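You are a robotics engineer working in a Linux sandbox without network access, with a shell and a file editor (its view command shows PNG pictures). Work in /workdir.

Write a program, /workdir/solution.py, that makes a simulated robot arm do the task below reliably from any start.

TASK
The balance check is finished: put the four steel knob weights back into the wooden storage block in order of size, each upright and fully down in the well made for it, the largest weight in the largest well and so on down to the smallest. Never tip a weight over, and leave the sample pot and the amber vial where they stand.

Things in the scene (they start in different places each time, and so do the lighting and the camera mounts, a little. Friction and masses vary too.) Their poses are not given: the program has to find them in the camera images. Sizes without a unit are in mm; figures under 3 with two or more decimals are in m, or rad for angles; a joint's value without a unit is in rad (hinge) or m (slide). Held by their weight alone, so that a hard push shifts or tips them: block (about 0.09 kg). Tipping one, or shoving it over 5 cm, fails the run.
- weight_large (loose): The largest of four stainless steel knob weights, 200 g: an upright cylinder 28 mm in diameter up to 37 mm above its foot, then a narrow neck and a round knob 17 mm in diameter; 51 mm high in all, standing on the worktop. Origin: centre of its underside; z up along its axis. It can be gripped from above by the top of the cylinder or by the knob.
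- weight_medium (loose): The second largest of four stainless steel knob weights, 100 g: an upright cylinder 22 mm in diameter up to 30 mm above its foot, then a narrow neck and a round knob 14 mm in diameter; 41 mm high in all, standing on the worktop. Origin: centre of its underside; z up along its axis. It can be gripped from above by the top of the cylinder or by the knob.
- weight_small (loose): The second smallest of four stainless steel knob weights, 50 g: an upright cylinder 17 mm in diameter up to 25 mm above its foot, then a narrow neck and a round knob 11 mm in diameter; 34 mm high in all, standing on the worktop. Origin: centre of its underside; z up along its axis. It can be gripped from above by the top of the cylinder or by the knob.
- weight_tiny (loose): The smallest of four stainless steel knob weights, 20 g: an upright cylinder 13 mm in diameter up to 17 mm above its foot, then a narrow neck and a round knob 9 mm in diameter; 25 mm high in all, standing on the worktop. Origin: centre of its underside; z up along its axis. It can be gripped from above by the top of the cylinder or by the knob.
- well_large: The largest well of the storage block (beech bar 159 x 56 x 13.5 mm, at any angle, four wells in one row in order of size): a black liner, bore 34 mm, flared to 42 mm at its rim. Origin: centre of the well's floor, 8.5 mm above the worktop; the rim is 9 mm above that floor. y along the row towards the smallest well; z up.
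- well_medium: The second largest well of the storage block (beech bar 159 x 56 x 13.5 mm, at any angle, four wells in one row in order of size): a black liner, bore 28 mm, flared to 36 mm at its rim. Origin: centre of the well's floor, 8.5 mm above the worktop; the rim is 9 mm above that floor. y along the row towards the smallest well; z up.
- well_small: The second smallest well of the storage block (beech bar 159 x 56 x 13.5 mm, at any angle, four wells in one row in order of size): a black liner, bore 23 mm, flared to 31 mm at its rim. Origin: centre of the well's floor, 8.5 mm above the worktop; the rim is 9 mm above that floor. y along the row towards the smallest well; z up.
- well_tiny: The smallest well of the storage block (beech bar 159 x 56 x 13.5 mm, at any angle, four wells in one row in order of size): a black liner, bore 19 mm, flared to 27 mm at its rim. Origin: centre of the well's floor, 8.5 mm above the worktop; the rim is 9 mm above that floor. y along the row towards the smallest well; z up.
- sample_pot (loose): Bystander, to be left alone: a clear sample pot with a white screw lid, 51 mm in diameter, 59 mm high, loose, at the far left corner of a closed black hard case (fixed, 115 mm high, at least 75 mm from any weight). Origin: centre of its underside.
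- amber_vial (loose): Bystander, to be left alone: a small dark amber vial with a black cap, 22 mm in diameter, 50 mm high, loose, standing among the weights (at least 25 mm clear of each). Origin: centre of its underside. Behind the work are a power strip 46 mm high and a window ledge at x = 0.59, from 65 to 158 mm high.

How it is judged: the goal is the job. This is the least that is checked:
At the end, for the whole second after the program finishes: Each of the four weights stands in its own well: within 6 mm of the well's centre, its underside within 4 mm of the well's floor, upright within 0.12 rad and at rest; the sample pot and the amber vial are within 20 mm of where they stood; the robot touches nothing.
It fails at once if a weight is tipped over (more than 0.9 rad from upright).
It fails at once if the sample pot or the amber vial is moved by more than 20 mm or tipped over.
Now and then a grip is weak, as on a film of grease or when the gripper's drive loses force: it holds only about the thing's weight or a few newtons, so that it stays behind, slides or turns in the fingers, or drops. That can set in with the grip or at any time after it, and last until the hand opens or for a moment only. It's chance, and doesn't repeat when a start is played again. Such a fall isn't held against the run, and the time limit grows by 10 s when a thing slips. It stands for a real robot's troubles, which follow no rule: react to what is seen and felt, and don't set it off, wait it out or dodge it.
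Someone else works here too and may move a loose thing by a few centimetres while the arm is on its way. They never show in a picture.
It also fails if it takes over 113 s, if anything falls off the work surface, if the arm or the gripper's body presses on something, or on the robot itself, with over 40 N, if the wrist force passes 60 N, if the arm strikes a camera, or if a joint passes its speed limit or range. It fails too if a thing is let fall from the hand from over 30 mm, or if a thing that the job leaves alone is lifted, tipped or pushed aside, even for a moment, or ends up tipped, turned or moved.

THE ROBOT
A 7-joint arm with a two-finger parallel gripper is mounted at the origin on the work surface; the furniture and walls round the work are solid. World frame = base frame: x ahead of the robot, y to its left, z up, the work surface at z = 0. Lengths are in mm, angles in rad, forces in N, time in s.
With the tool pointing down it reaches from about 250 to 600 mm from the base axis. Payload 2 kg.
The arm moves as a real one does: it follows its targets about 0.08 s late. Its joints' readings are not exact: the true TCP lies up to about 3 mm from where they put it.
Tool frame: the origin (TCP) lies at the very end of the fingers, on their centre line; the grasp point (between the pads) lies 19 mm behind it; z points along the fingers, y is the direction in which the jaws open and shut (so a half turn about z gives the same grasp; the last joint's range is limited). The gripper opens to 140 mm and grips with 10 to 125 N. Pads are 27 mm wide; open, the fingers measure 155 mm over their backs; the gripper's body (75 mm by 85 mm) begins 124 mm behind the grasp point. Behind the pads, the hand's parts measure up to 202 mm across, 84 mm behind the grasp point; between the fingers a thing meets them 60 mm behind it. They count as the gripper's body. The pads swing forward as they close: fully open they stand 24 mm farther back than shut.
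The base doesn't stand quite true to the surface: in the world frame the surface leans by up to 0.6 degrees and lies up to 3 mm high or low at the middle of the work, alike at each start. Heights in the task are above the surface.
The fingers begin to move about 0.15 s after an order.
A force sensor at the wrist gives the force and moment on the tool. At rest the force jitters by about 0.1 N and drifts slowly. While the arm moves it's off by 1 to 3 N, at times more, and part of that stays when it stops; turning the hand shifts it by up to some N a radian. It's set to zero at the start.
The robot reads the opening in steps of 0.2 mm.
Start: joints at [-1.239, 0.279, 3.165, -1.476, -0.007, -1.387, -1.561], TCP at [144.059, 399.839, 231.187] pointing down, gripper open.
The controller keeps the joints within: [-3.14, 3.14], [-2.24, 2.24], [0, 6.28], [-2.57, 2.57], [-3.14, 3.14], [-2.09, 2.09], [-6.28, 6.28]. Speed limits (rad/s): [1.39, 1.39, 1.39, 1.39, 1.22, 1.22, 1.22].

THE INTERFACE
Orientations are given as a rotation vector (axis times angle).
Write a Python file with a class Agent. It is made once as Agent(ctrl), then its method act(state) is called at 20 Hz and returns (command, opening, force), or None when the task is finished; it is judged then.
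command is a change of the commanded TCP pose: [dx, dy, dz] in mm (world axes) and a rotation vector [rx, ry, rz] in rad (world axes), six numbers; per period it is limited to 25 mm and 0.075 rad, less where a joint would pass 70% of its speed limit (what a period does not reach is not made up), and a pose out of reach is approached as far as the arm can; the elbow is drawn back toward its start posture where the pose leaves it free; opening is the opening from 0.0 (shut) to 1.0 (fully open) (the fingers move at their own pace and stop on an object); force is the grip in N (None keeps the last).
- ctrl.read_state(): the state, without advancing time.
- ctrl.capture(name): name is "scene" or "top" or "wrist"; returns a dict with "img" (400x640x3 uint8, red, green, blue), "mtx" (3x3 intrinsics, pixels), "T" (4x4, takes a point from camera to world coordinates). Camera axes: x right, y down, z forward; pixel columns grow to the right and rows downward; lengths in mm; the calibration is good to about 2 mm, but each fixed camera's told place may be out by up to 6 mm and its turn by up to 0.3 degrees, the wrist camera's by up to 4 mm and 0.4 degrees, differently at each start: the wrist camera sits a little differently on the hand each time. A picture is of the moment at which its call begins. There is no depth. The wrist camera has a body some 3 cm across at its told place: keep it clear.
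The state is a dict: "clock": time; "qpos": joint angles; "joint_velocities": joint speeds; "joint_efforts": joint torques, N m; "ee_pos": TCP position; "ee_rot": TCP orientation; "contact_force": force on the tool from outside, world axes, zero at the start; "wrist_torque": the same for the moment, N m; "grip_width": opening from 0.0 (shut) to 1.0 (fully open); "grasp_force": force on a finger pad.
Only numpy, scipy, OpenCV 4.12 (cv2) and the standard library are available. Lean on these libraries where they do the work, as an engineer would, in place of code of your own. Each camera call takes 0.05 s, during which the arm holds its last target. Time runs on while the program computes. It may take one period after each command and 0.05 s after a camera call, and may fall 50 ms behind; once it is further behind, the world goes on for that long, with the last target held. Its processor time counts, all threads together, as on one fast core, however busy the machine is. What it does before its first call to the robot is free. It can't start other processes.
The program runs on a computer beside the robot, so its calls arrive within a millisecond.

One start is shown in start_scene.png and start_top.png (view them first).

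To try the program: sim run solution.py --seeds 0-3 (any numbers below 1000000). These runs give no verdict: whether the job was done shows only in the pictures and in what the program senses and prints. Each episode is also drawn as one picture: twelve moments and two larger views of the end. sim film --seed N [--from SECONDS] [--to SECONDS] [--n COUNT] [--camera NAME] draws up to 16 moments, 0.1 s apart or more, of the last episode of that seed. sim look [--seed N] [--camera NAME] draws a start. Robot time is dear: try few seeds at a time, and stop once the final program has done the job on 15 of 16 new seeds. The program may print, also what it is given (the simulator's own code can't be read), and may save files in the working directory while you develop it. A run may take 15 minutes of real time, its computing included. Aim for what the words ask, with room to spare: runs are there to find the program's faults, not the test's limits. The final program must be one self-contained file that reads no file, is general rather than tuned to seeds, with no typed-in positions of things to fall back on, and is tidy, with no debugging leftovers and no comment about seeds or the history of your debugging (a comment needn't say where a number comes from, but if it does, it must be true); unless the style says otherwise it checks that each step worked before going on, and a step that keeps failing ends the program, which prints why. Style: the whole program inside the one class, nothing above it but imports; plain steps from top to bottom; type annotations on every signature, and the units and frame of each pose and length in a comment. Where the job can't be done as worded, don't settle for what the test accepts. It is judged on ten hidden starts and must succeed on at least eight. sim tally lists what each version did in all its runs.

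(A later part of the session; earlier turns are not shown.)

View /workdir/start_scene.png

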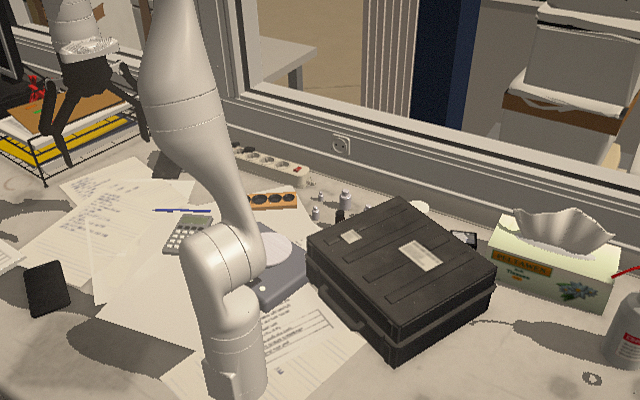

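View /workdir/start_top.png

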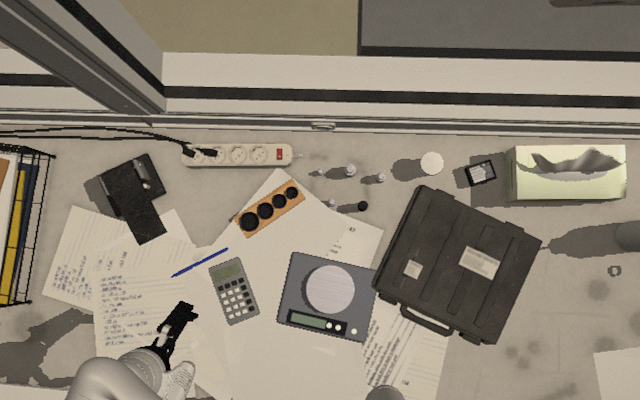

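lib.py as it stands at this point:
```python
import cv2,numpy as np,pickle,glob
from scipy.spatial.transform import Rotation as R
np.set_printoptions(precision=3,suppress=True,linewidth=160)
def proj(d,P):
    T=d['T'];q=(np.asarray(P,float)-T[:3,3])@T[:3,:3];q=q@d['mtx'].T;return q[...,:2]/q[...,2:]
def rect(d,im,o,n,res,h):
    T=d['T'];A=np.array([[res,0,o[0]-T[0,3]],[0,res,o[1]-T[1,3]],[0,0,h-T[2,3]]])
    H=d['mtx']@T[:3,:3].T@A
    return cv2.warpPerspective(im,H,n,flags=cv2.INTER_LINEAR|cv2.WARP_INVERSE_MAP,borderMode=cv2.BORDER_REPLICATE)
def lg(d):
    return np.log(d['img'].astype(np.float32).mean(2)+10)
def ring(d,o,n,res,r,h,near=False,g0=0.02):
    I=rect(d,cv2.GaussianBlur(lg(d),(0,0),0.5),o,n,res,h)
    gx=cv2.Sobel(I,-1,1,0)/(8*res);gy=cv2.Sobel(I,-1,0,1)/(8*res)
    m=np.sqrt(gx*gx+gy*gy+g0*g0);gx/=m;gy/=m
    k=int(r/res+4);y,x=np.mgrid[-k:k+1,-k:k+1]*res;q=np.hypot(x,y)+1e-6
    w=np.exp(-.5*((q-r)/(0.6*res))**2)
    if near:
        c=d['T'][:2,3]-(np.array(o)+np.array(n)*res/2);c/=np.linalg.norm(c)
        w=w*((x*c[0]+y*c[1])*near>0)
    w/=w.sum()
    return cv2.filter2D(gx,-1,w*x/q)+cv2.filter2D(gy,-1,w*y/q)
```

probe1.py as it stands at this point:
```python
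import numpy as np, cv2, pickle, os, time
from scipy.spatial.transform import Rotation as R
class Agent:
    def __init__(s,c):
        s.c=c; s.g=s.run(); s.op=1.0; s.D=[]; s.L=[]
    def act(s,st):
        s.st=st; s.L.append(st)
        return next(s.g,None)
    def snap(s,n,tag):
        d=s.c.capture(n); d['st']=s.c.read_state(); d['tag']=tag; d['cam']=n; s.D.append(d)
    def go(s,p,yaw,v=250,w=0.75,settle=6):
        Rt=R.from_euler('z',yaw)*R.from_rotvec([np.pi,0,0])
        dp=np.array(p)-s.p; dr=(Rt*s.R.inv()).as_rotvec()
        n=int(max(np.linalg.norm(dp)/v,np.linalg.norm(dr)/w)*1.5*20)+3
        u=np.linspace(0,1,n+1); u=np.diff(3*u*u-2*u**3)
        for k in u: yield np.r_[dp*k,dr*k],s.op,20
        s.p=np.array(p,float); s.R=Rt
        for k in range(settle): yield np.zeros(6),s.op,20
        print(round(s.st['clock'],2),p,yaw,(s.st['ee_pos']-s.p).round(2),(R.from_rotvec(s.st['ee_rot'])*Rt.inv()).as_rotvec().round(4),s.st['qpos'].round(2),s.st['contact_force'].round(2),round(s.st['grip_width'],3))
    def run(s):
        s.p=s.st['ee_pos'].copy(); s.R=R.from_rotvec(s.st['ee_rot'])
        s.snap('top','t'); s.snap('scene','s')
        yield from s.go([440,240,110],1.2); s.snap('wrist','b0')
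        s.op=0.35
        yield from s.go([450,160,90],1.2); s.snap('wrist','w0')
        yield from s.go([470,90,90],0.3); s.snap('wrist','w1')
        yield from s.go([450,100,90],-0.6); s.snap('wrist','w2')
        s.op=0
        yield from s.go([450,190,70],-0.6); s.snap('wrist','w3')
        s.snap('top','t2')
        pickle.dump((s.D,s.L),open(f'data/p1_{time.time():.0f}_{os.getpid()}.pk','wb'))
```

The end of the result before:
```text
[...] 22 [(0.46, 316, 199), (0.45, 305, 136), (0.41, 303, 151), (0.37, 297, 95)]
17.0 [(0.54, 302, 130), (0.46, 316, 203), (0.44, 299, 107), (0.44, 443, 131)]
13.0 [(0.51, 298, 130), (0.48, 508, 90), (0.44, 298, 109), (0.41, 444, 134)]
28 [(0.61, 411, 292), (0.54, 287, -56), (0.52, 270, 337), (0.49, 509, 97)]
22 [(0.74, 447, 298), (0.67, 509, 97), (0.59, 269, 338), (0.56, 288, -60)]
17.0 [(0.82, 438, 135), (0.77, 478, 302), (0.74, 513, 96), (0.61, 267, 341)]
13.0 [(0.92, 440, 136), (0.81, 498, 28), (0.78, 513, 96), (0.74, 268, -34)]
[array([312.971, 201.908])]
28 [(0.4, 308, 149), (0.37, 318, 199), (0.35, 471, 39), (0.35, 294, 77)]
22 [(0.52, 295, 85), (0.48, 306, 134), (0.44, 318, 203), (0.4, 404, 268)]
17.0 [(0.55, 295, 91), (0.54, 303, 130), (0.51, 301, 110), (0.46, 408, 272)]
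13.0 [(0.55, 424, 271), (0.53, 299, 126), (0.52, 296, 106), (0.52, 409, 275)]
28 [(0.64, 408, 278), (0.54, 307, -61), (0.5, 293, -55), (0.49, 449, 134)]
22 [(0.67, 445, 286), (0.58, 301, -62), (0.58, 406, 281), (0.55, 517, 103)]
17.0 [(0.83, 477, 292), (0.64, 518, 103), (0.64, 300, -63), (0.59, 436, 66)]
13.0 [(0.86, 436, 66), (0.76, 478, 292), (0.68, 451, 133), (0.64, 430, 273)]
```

```bash
cd /workdir; cat > t2.py <<'E'
from lib import *
F=sorted(glob.glob('data/p1*'))
ims=[]
for fi,P in ((0,(430,58)),(1,(426,50)),(2,(500,92)),(3,(440,135))):
    D,L=pickle.load(open(F[fi],'rb'))
    W=[d for d in D if d['cam']=='wrist']
    row=[]
    for d in W[:3]:
        u=proj(d,[*P,30]);row.append(cv2.resize(cv2.getRectSubPix(d['img'][...,::-1].copy(),(56,56),tuple(u)),None,fx=8,fy=8,interpolation=cv2.INTER_CUBIC))
    row.append(cv2.resize((W[4]['img'][180:236,282:338,::-1]).copy(),None,fx=8,fy=8,interpolation=cv2.INTER_NEAREST))
    ims.append(np.hstack(row))
cv2.imwrite('m.png',np.vstack(ims))
E
python3 t2.py
```

View /workdir/m.png

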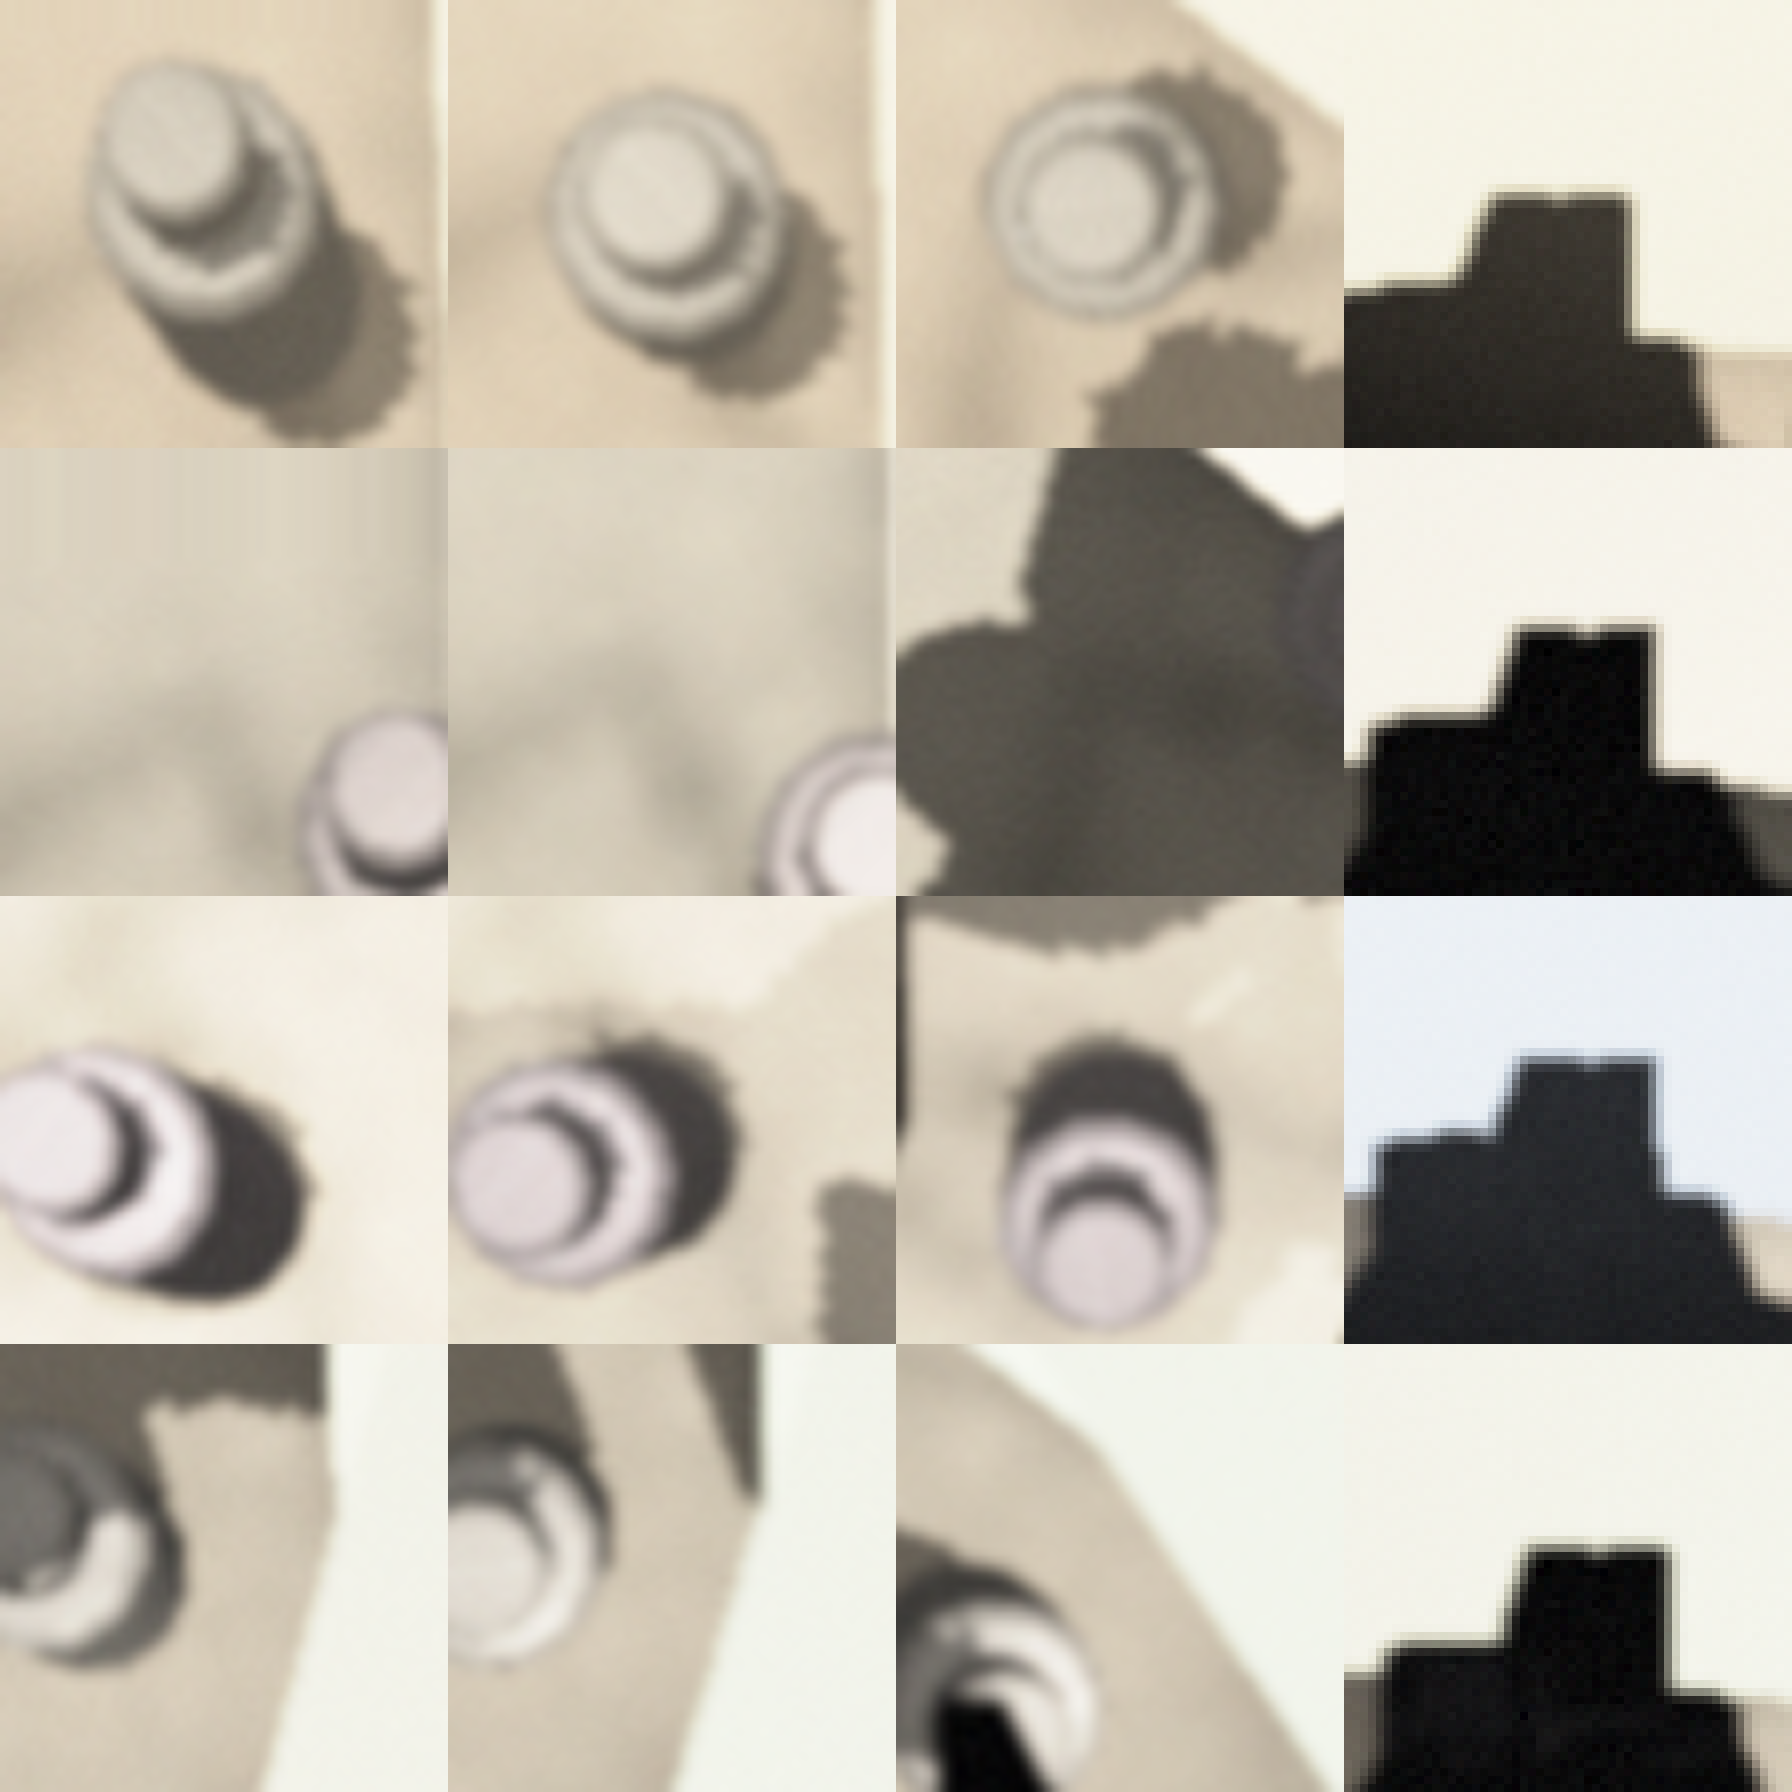

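```bash
cd /workdir; cat > t3.py <<'E'
from lib import *
from scipy.optimize import least_squares
from scipy.ndimage import map_coordinates
def pose(st):
    H=np.eye(4);H[:3,:3]=R.from_rotvec(st['ee_rot']).as_matrix();H[:3,3]=st['ee_pos'];return H
def corr(d,e):
    E=np.eye(4);E[:3,:3]=R.from_rotvec(e[3:6]/1000).as_matrix();E[:3,3]=e[:3]
    K=d['mtx'].copy();
    if len(e)>6:K[0,0]*=1+e[6]/1000;K[1,1]*=1+e[6]/1000
    return dict(d,T=d['T']@E,mtx=K)
RR=np.array([21,18,15.5,13.5]);Y=np.array([-54,-12,24.5,56.5])
def coarse(d,o=(300,130),n=(260,280),RR=RR,Y=Y):
    M=[ring(d,o,n,1,r+.5,16,g0=.1) for r in RR];best=(-9,)
    for a in np.arange(0,2*np.pi,.02):
        S=sum(cv2.warpAffine(m,np.array([[1,0,-y*np.cos(a)],[0,1,-y*np.sin(a)]]),n) for m,y in zip(M,Y))/4
        _,v,_,p=cv2.minMaxLoc(S)
        if v>best[0]:best=(v,p[0]+o[0],p[1]+o[1],a)
    return best
def edges(d,b,RR,Y):
    x,y,z,a=b;out=[];I=d['img'][...,0].astype(float)
    for k in range(4):
        c=np.array([x+Y[k]*np.cos(a),y+Y[k]*np.sin(a)])
        for t in np.arange(0,2*np.pi,np.pi/24):
            nn=np.array([np.cos(t),np.sin(t)]);h=z+(13.5 if nn@(d['T'][:2,3]-c-nn*RR[k])>0 else 17.5)
            s=np.arange(-3,3.01,.25);P=np.c_[c+np.outer(RR[k]+s,nn),np.full(len(s),h)];u=proj(d,P)
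            v=map_coordinates(I,u.T[::-1],order=1)
            if v[-3:].min()<100 or v[:4].max()>.45*v[-1]:continue
            g=np.diff(v).clip(0)**2;j=(g*(np.arange(len(g))+.5)).sum()/g.sum()
            out.append((k,h-z,np.interp(j,np.arange(len(s)),u[:,0]),np.interp(j,np.arange(len(s)),u[:,1])))
    return np.array(out)
def res(d,E,b,RR,Y):
    x,y,z,a=b;k=E[:,0].astype(int);T=d['T']
    r=np.c_[E[:,2:],np.ones(len(E))]@np.linalg.inv(d['mtx']).T@T[:3,:3].T
    P=T[:3,3]+r*((E[:,1]+z-T[2,3])/r[:,2])[:,None]
    return np.hypot(P[:,0]-x-Y[k]*np.cos(a),P[:,1]-y-Y[k]*np.sin(a))-RR[k]
def tip(d):
    I=d['img'].astype(float).mean(2);u=proj(d,(pose(d['st'])@[-13.5,0,0,1])[:3]).round().astype(int)
    p=I[u[1]-14:u[1]+14,u[0]-22:u[0]+22];hi=np.median(p[0]);lo=p.min();m=((hi-p)/(hi-np.median(p[p<(hi+3*lo)/4]))).clip(0,1)
    r0=np.argmax((m>.5).sum(1)>8);row=m[r0+1];cx=(row*np.arange(44)).sum()/row.sum()
    top=r0+3-.5-m[:r0+3,[int(cx)+j for j in(-5,-4,-3,4,5,6)]].sum(0).mean()
    return np.array([cx+u[0]-22,top+u[1]-14]),row.sum()
if __name__=='__main__':
  for f in sorted(glob.glob('data/p1*')):
    D,L=pickle.load(open(f,'rb'))
    W=[d for d in D if d['cam']=='wrist']
    EE=[]
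    for d in W:
        c=coarse(d);b=np.array([c[1],c[2],0,c[3]]);q=np.r_[b,RR+.5,Y[1:]]
        if c[0]<.3:print('skip',c);continue
        for it in range(3):
            E=edges(d,q[:4],q[4:8],np.r_[Y[0],q[8:]])
            s=least_squares(lambda q:np.r_[res(d,E,q[:4],q[4:8],np.r_[Y[0],q[8:]]),q[2]*10],q,loss='soft_l1',f_scale=.3);q=s.x
        print(round(c[0],2),len(E),q,s.fun.std().round(2));EE.append((d,E));b=q[:4];qq=q
    t,w=tip(W[4]);print('tip',t,w)
    def fn(p):
        return np.r_[np.concatenate([res(corr(d,p[:7]),E,p[7:11],p[11:15],np.r_[Y[0],p[15:]]) for d,E in EE])/.5,p[:3]/2.5,p[3:6]/4,p[6]/5]
    s=least_squares(fn,np.r_[np.zeros(7),qq],loss='soft_l1');p=s.x
    print(' bundle',p,s.fun.std()*.5,'tip pred',proj(corr(W[4],p[:7]),(pose(W[4]['st'])@[-13.5,0,0,1])[:3]))
E
python3 t3.py
```

```text
0.69 153 [420.235 324.5     0.      5.595  20.906  18.11   15.514  13.632 -10.662  27.234  60.643] 0.33
skip (0.219047412276268, 360, 286, np.float64(2.14))
0.83 139 [418.405 321.366   0.      5.604  21.406  18.349  15.642  13.491 -11.242  25.954  59.014] 0.39
0.7 136 [393.173 338.398   0.      5.601  47.466  18.232  15.65   13.688  16.622  54.035  87.336] 0.51
0.78 160 [414.942 320.698   0.      5.593  21.226  18.353  15.936  14.043 -10.741  26.922  60.28 ] 0.29
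tip [308.459 203.891] 15.607142857142861
 bundle [  0.547  -0.29   -0.042   2.076  10.349   4.849   2.001 417.114 322.174   5.376   5.59   20.895  17.944  15.449  13.5   -11.408  25.701  58.553] 0.5607203147367467 tip pred [309.155 202.972]
0.82 163 [416.428 276.883   0.      3.29   21.312  18.242  15.746  13.679 -10.342  27.636  61.137] 0.29
skip (0.27736955881118774, 351, 285, np.float64(2.18))
0.85 192 [414.549 278.014   0.      3.291  21.208  18.211  15.746  13.74  -10.445  27.483  60.884] 0.25
0.85 188 [413.458 278.016   0.      3.288  21.303  18.302  15.858  13.88  -10.512  27.371  60.7  ] 0.24
0.83 192 [414.04  277.038   0.      3.29   21.474  18.528  16.044  14.039 -10.417  27.608  61.029] 0.23
tip [311.396 202.041] 17.20431654676259
 bundle [ -0.509   1.403   0.225   1.521   5.648   3.917  -3.965 414.505 276.527   6.778   3.287  20.979  18.031  15.595  13.624 -11.134  26.215  59.057] 0.27031186722545847 tip pred [311.945 200.63 ]
0.86 187 [424.205 291.172   0.      0.145  21.108  18.116  15.584  13.517 -11.084  26.523  59.594] 0.2
skip (0.23997575044631958, 351, 280, np.float64(2.2))
0.88 192 [421.66  291.711  -0.      0.145  20.76   17.871  15.265  13.202 -11.117  26.319  59.284] 0.3
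0.86 182 [421.102 293.192  -0.      0.143  21.002  18.006  15.49   13.423 -11.245  26.179  59.155] 0.23
0.88 187 [421.711 293.324   0.      0.144  21.294  18.298  15.769  13.704 -11.171  26.296  59.204] 0.17
tip [311.791 199.901] 15.30677966101695
 bundle [ -1.648   2.926   0.345   3.088   8.278   6.659  -2.632 424.404 292.469   3.88    0.138  20.942  17.971  15.446  13.381 -11.426  25.816  58.577] 0.2786613128329302 tip pred [312.56 199.22]
0.89 189 [412.059 281.249   0.      0.206  21.571  18.584  16.044  13.976 -10.667  27.102  60.128] 0.32
0.3 33 [355.433 292.383   0.      2.169  24.195  30.409  17.533  16.892 -23.146  32.418 141.972] 0.73
0.87 185 [413.49  281.389   0.001   0.205  21.636  18.575  16.029  14.003 -10.816  27.024  59.921] 0.33
0.88 180 [413.326 279.28    0.      0.206  21.697  18.66   16.119  14.083 -10.764  27.016  60.059] 0.3
0.88 186 [413.387 278.543   0.      0.208  21.771  18.802  16.179  14.146 -10.737  26.982  60.195] 0.31
tip [313.032 205.008] 17.96669080376539
 bundle [ -0.377  -0.771  -0.102   1.724   0.192  -0.174  -6.971 412.351 278.731   5.014   0.208  21.508  18.522  15.944  13.899 -11.301  26.177  58.905] 14.278164001233828 tip pred [313.448 203.343]
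```

```bash
cd /workdir; cat > t4.py <<'E'
from t3 import *
Y=np.array([-54,-11.4,25.8,58.5]);RR=np.array([21,18,15.5,13.5])
OUT=[]
for f in sorted(glob.glob('data/p1*')):
    D,L=pickle.load(open(f,'rb'))
    W=[d for d in D if d['cam']=='wrist']
    EE=[]
    for d in W:
        c=coarse(d,Y=Y);q=np.array([c[1],c[2],0,c[3]])
        if c[0]<.78:continue
        for it in range(3):
            E=edges(d,q,RR,Y)
            s=least_squares(lambda q:res(d,E,q,RR,Y),q,loss='soft_l1',f_scale=.3);q=s.x
        print(q,s.fun.std().round(2));EE.append((d,E));qq=q
    t,w=tip(W[4])
    def fn(p):
        return np.r_[np.concatenate([res(corr(d,p[:7]),E,p[7:11],RR+p[11],Y) for d,E in EE])/1,p[:3]/2.5,p[3:6]/4,p[6]/5,(proj(corr(W[4],p[:7]),(pose(W[4]['st'])@[-13.5,0,0,1])[:3])-t)/.2]
    s=least_squares(fn,np.r_[np.zeros(7),qq,0],loss='soft_l1');p=s.x
    print(' bundle',p,s.fun[:-9].std(),s.fun[-2:])
    OUT.append(([corr(d,p[:7]) for d in W],p[9]))
pickle.dump(OUT,open('cal1.pk','wb'))
S=[(14,37,8.5,51),(11,30,7,41),(8.5,25,5.5,34),(6.5,17,4.5,25)]
for W,z in OUT:
    o=(370,-20);n=(170,200)
    for r,h,k,H in S:
        M=sum(-ring(d,o,n,1,k*.85,z+H-1)-ring(d,o,n,1,r*.9,z+h-.5)+ring(d,o,n,1,r,z,1) for d in W[:4])/4/3
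        out=[]
        for i in range(4):
            _,v,_,p=cv2.minMaxLoc(M);out.append((round(v,2),p[0]+o[0],p[1]+o[1]));cv2.circle(M,p,15,0,-1)
        print(2*r,out)
E
python3 t4.py
```

```text
[418.487 319.473   2.402   5.601] 0.37
[415.478 318.764   4.69    5.595] 0.34
 bundle [  1.609  -1.521   1.389  -0.33    7.922   6.347   1.924 417.328 322.887   2.789   5.59    0.087] 0.33759487726803633 [ 0.232 -0.145]
[415.124 274.826   6.737   3.289] 0.31
[413.374 274.166   5.695   3.29 ] 0.27
[412.274 275.244   5.818   3.287] 0.25
[412.67  275.717   6.946   3.29 ] 0.25
 bundle [ -0.847   0.208   4.721   0.717   7.048   3.674  -0.019 414.145 276.287   1.8     3.287   0.031] 0.29795536890984037 [ 1.826 -0.164]
[424.578 290.381   2.761   0.145] 0.2
[421.982 291.399   0.466   0.145] 0.32
[421.283 292.627   1.204   0.143] 0.24
[421.899 292.805   2.567   0.144] 0.19
 bundle [ -0.865   2.042   1.681   1.543   6.091   6.524   0.349 424.447 292.636   1.127   0.138  -0.052] 0.27527550135113193 [ 1.882 -0.029]
[412.863 279.713   6.198   0.207] 0.33
[414.175 278.053   5.559   0.206] 0.31
[413.94  276.712   6.175   0.207] 0.31
[413.973 277.696   6.201   0.209] 0.35
 bundle [ -1.026  -2.483   3.556  -0.583   2.798  -0.658  -0.903 412.385 278.623   0.528   0.208   0.341] 0.33330102388884186 [ 1.346 -0.189]
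28 [(0.55, 425, 60), (0.3, 467, 43), (0.25, 518, 100), (0.21, 505, 149)]
22 [(0.44, 517, 98), (0.42, 499, 19), (0.33, 469, 46), (0.3, 424, 60)]
17.0 [(0.45, 499, 18), (0.34, 518, 98), (0.28, 473, 47), (0.28, 440, 134)]
13.0 [(0.4, 439, 134), (0.31, 416, 86), (0.3, 407, 60), (0.3, 514, 82)]
28 [(0.46, 411, 81), (0.25, 472, 45), (0.25, 506, 15), (0.23, 413, 55)]
22 [(0.44, 411, 81), (0.29, 509, 161), (0.27, 502, 19), (0.25, 468, 45)]
17.0 [(0.42, 517, 97), (0.4, 501, 21), (0.32, 512, 80), (0.27, 511, 162)]
13.0 [(0.43, 502, 19), (0.4, 442, 131), (0.32, 514, 81), (0.29, 411, 86)]
28 [(0.56, 512, 95), (0.27, 505, 19), (0.26, 445, 134), (0.25, 413, 56)]
22 [(0.44, 442, 134), (0.4, 513, 95), (0.3, 506, 21), (0.27, 428, 59)]
17.0 [(0.43, 428, 58), (0.39, 502, 26), (0.38, 505, 97), (0.37, 441, 134)]
13.0 [(0.57, 507, 98), (0.36, 503, 24), (0.31, 428, 60), (0.28, 444, 129)]
28 [(0.47, 459, 123), (0.29, 471, 47), (0.26, 510, 97), (0.26, 412, 55)]
22 [(0.45, 510, 100), (0.35, 499, 22), (0.33, 512, 85), (0.32, 456, 127)]
17.0 [(0.45, 511, 100), (0.44, 429, 63), (0.4, 498, 24), (0.35, 454, 128)]
13.0 [(0.41, 450, 124), (0.41, 427, 63), (0.41, 506, 101), (0.4, 495, 27)]
```

```bash
cd /workdir; python3 - <<'E'
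s=open('probe1.py').read()
i=s.index("        yield from s.go([440,240,110],1.2)")
s=s[:i]+'''        s.op=0
        yield from s.go([440,350,110],1.3); s.snap('wrist','b0')
        s.op=1
        yield from s.go([470,260,110],0.5); s.snap('wrist','b1')
        yield from s.go([470,160,110],0.0); s.snap('wrist','b2')
        yield from s.go([470,70,120],-0.3); s.snap('wrist','b3')
        s.op=0.33
        yield from s.go([505,95,66],-0.3); s.snap('wrist','h0')
        yield from s.go([500,160,66],0.0); s.snap('wrist','h1')
        yield from s.go([435,132,66],0.3); s.snap('wrist','h2')
        yield from s.go([425,60,66],0.3); s.snap('wrist','h3')
        yield from s.go([500,25,66],0.3); s.snap('wrist','h4')
        if s.c.capture('top')['T'][0,3]%1<.4:
            yield from s.go([385,175,66],0.3)
            yield from s.go([385,175,9],0.3)
            f0=s.st['contact_force'][2]
            for k in range(60):
                yield np.array([0,0,-.3,0,0,0]),s.op,20
                s.p[2]-=.3
                if abs(s.st['contact_force'][2]-f0)>3:break
            for k in range(5):
                print(s.p[2].round(2),s.st['ee_pos'][2].round(2),s.st['contact_force'].round(1),s.st['grip_width'])
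                yield np.zeros(6),s.op,20
        pickle.dump((s.D,s.L),open(f'data/p2_{time.time():.0f}_{os.getpid()}.pk','wb'))
'''
s=s.replace("        print(round(s.st['clock']","        if 0:print(round(s.st['clock']").replace("settle=6","settle=3")
open('probe2.py','w').write(s)
E
sim run probe2.py --seeds 5-10; python3 -c "
from lib import *
rows=[]
for f in sorted(glob.glob('data/p2*')):
    D,L=pickle.load(open(f,'rb'))
    W=[d for d in D if d['cam']=='wrist']
    rows.append(np.hstack([W[i]['img'][:310,40:560,::-1] for i in (0,2,3,4)]))
cv2.imwrite('m.png',np.vstack(rows))"
```

View /workdir/m.png

```text
seed 5: ran (15.65 s)
  peaks (forces smoothed over 0.04 s; joint_speed as a share of its limit): {'wrist_N': 4.88, 'joint_speed': 0.45}
  printed:
    1.2 1.82 [-0.7 -0.5  4.5] 0.33048571428571427
    1.2 1.8 [-0.9 -0.9  5.4] 0.33048571428571427
    1.2 1.83 [-0.7 -0.8  4.2] 0.33048571428571427
    1.2 1.84 [-0.5 -0.9  4. ] 0.33048571428571427
    1.2 1.84 [-0.6 -0.8  3.9] 0.33048571428571427
seed 6: ran (12.1 s)
  peaks (forces smoothed over 0.04 s; joint_speed as a share of its limit): {'wrist_N': 1.55, 'joint_speed': 0.45}
seed 7: ran (12.1 s)
  peaks (forces smoothed over 0.04 s; joint_speed as a share of its limit): {'wrist_N': 1.55, 'joint_speed': 0.46}
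seed 8: ran (12.1 s)
  peaks (forces smoothed over 0.04 s; joint_speed as a share of its limit): {'wrist_N': 1.55, 'joint_speed': 0.45}; upsets: ['weight_large was moved 16 mm at 3.5 s']
seed 9: ran (12.1 s)
  peaks (forces smoothed over 0.04 s; joint_speed as a share of its limit): {'wrist_N': 1.55, 'joint_speed': 0.45}; upsets: ['weight_large was moved 22 mm at 5.1 s']
seed 10: ran (12.1 s)
  peaks (forces smoothed over 0.04 s; joint_speed as a share of its limit): {'wrist_N': 1.55, 'joint_speed': 0.46}
seed 5 drawn, picture: /workdir/pics/film_11_5.png
seed 6 drawn, picture: /workdir/pics/film_11_6.png
seed 7 drawn, picture: /workdir/pics/film_11_7.png
seed 8 drawn, picture: /workdir/pics/film_11_8.png
seed 9 drawn, picture: /workdir/pics/film_11_9.png
seed 10 drawn, picture: /workdir/pics/film_11_10.png
6 run
```

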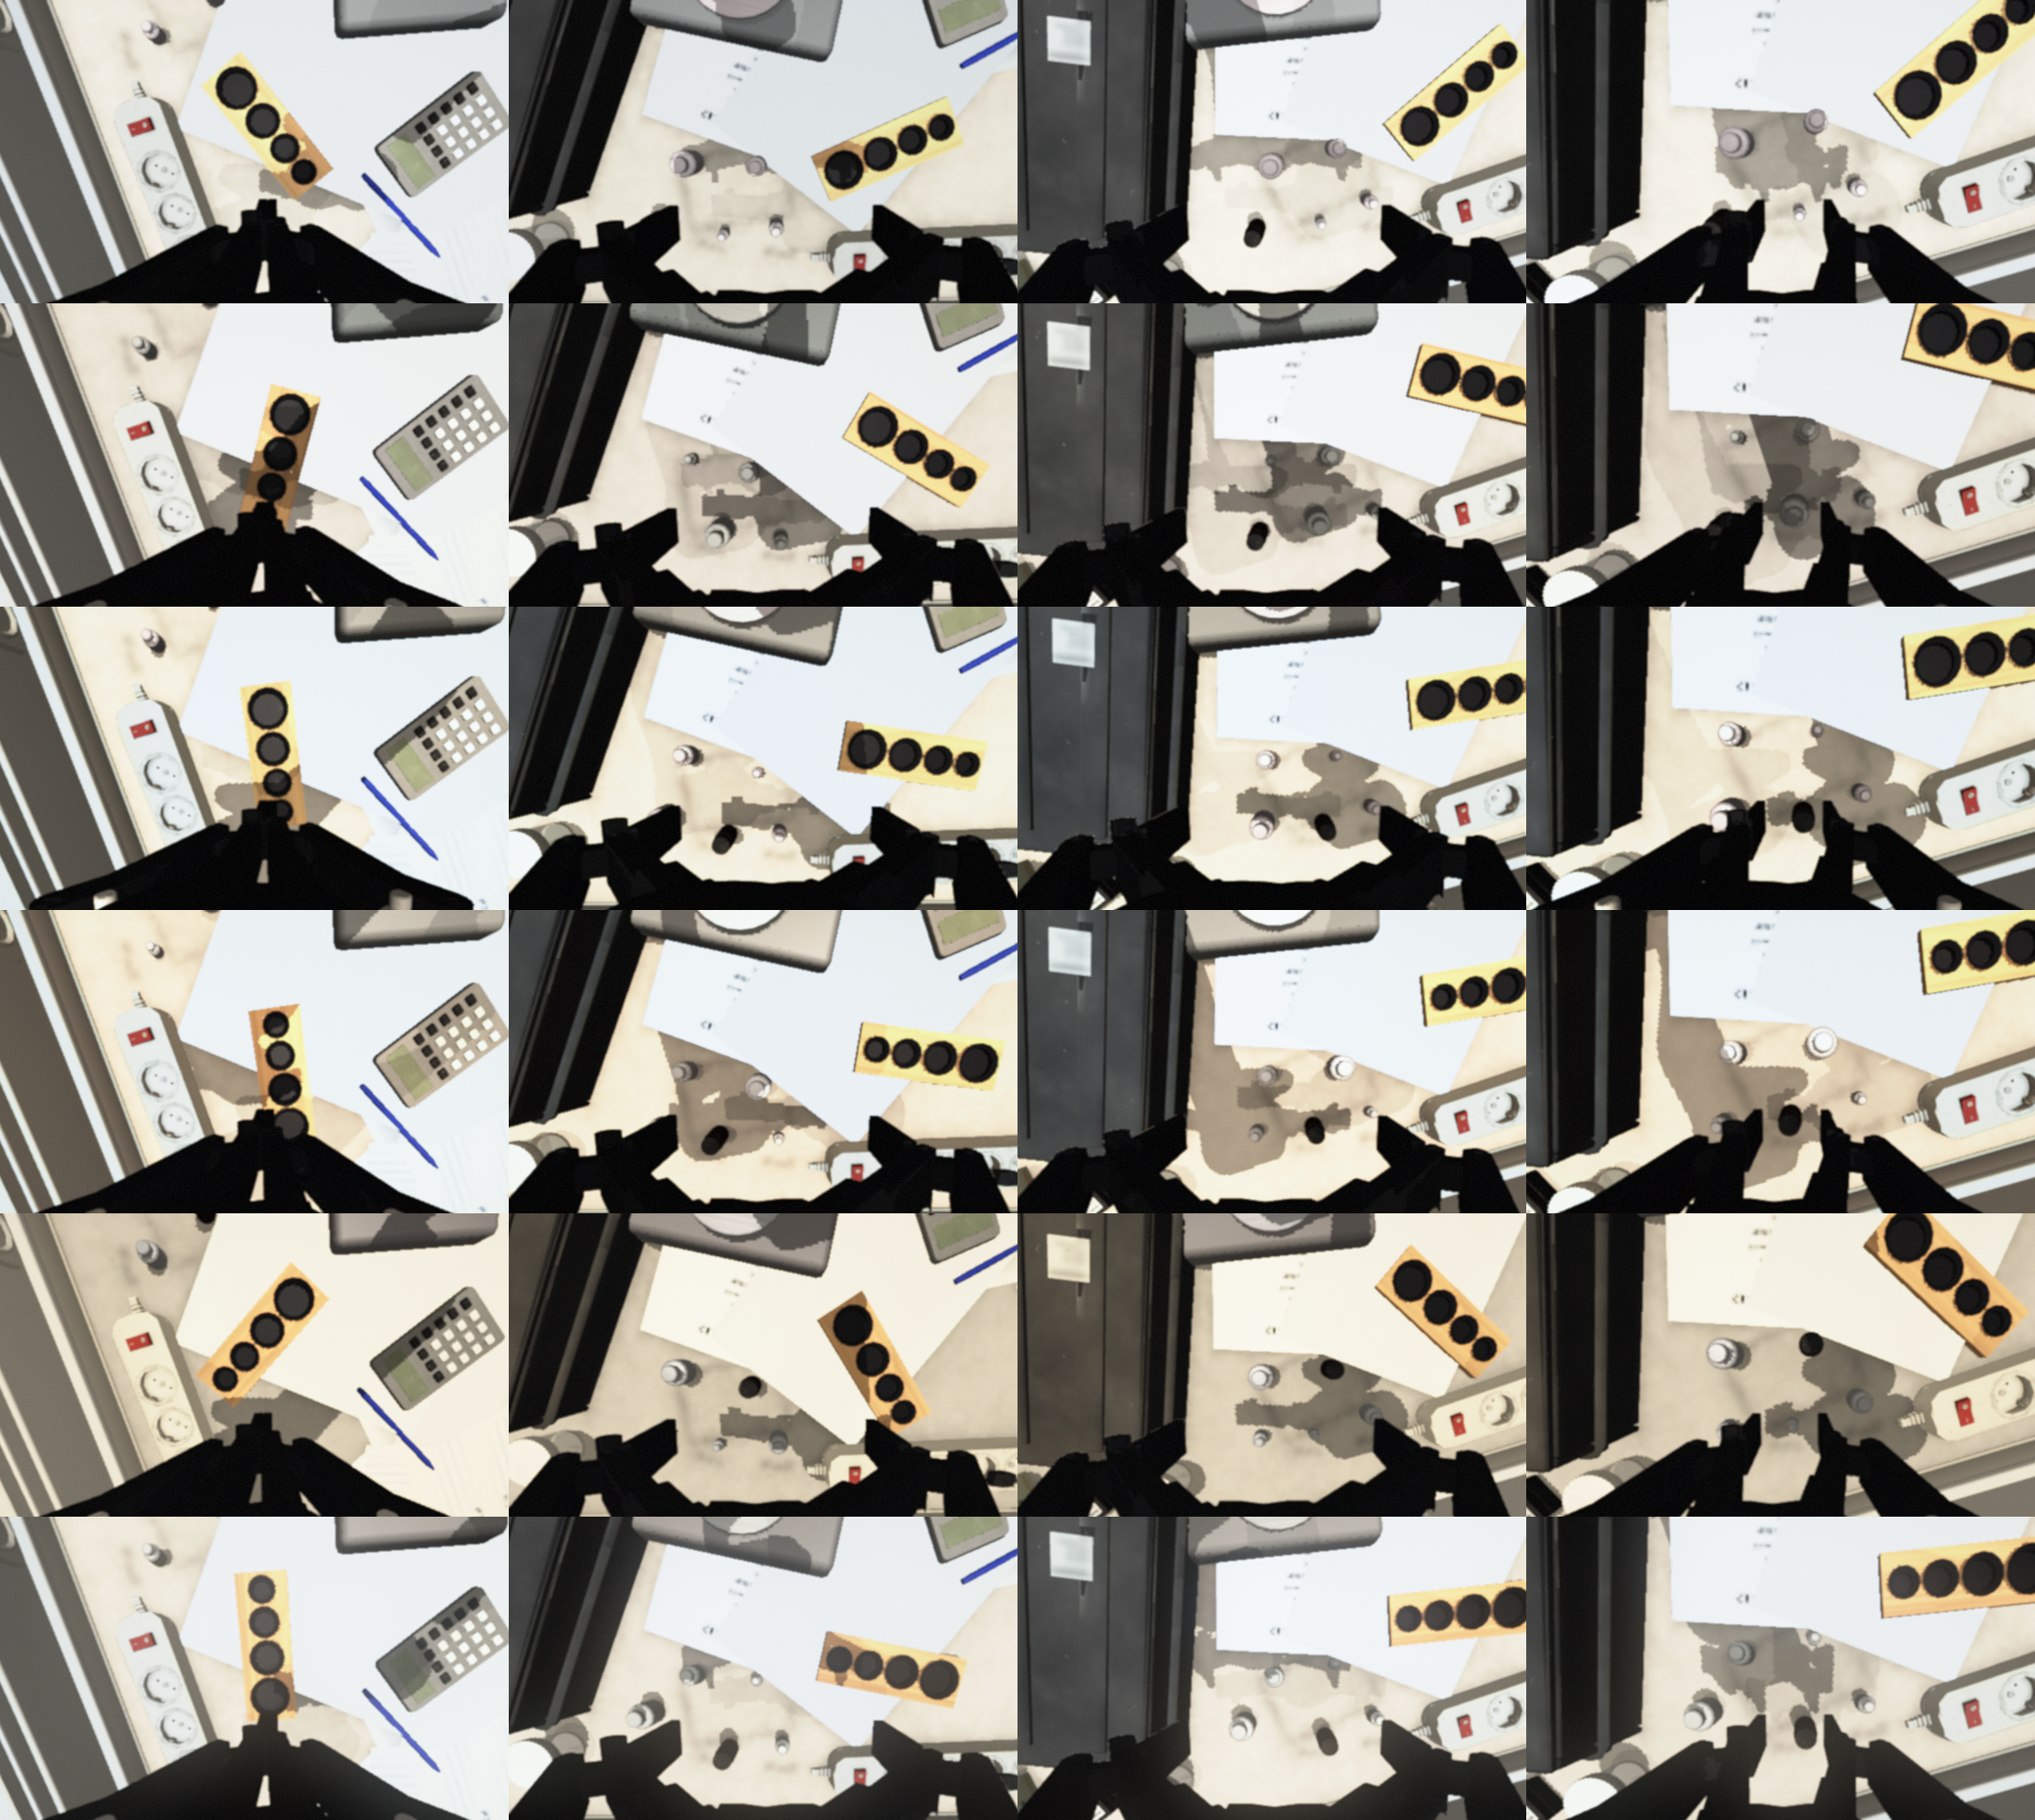

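```bash
cd /workdir; cat > t5.py <<'E'
from t3 import *
Y=np.array([-54,-11.4,25.8,58.5]);RR=np.array([21,18,15.5,13.5])
OUT=[]
for f in sorted(glob.glob('data/p1*'))+sorted(glob.glob('data/p2*')):
    D,L=pickle.load(open(f,'rb'))
    W=[d for d in D if d['cam']=='wrist']
    EE=[]
    for d in W:
        c=coarse(d,Y=Y);q=np.array([c[1],c[2],0,c[3]])
        if c[0]<.75:continue
        for it in range(3):
            E=edges(d,q,RR,Y)
            s=least_squares(lambda q:res(d,E,q,RR,Y),q,loss='soft_l1',f_scale=.3);q=s.x
        EE.append((d,E));qq=q
    dt=W[4] if 'p1' in f else W[0]
    t,w=tip(dt)
    ok=14<w<19
    def fn(p):
        r=np.concatenate([res(corr(d,p[:7]),E,p[7:11],RR+p[11],Y) for d,E in EE]); r=r/(1+(r/.7)**2)**.25
        return np.r_[r/1,p[:3]/2.5,p[3:6]/5,p[6]/5,ok*(proj(corr(dt,p[:7]),(pose(dt['st'])@[-13.5,0,0,1])[:3])-t)/.2]
    s=least_squares(fn,np.r_[np.zeros(7),qq,0]);p=s.x
    print(len(EE),ok,p,s.fun[:-9].std().round(2),s.fun[-2:])
    OUT.append(([corr(d,p[:7]) for d in W],p[9],D[0]))
pickle.dump(OUT,open('cal1.pk','wb'))
E
python3 t5.py
cat >> lib.py <<'E'
def pose(st):
    H=np.eye(4);H[:3,:3]=R.from_rotvec(st['ee_rot']).as_matrix();H[:3,3]=st['ee_pos'];return H
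def vis(d):
    g=d['st']['grip_width']*70;H=pose(d['st']);m=np.ones((400,640),np.float32)
    b=100*(1-np.sqrt(1-(g/100-.05)**2))
    for s in(-1,1):
        P=np.array([[-15,s*(g-1),-b],[-15,s*(g+10),-b],[-20,s*(g+25),-b-20],[-20,s*300,-b-20],[200,s*300,-b],[200,0,0],[40,0,0],[40,s*(g-15),0],[14,s*(g-1),-b]])
        cv2.fillPoly(m,[proj(d,P@H[:3,:3].T+H[:3,3]).round().astype(np.int32)],0)
    m[:2]=0;m[:,:2]=0;m[:,-2:]=0
    return m
E
python3 -c "
from lib import *
O=pickle.load(open('cal1.pk','rb'));W=O[4][0]
I=[(d['img'][...,::-1]*.7+70*(1-vis(d))[...,None]*[0,0,1]).astype(np.uint8) for d in (W[0],W[2],W[4],O[0][0][2])]
cv2.imwrite('m.png',np.vstack([np.hstack(I[:2]),np.hstack(I[2:])]))"
```

View /workdir/m.png

```text
3 True [  1.688  -1.534   1.601  -0.445   7.561   6.005   2.339 417.358 322.79    2.449   5.591   0.059] 0.33 [ 0.187 -0.206]
4 True [ -0.41    0.009   3.672  -0.185   5.782   3.527   1.884 414.152 276.366   1.974   3.287   0.043] 0.28 [ 1.027 -0.33 ]
4 True [ -0.488   1.982   1.555   1.314   5.013   6.381   0.557 424.465 292.707   0.935   0.138  -0.044] 0.26 [1.141 0.006]
4 True [ -0.763  -2.619   2.78   -1.167   2.069  -0.715   0.555 412.393 278.71    0.637   0.208   0.353] 0.3 [ 0.835 -0.289]
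9 True [ -2.621  -1.602   3.525  -2.314   9.367   5.163   6.997 420.563 280.928   2.298   1.984  -0.097] 0.41 [ 2.752 -0.222]
8 False [ -0.143  -0.36   -0.057  -0.77    4.893   8.379   3.254 420.363 315.4     3.752   1.042   0.102] 0.3 [-0.  0.]
8 True [ -6.623  10.437 -26.396  -1.011   5.614  15.709 -20.618 428.167 307.18   35.37    1.41   -0.01 ] 0.72 [-13.2     5.542]
8 True [ -4.498  12.91  -36.128   6.683  -5.368  25.254 -36.966 424.136 322.194  49.19    4.555   0.083] 0.95 [-14.065   7.746]
8 False [ -0.258  -3.491  -0.552  -5.381  13.087   7.209   5.664 425.015 273.015   2.262   0.567  -0.113] 0.36 [-0.  0.]
9 False [ -2.959  -1.101  -0.132  -8.127   6.098   3.8     4.237 426.189 281.822   4.707   4.513   0.173] 0.37 [-0.  0.]
```

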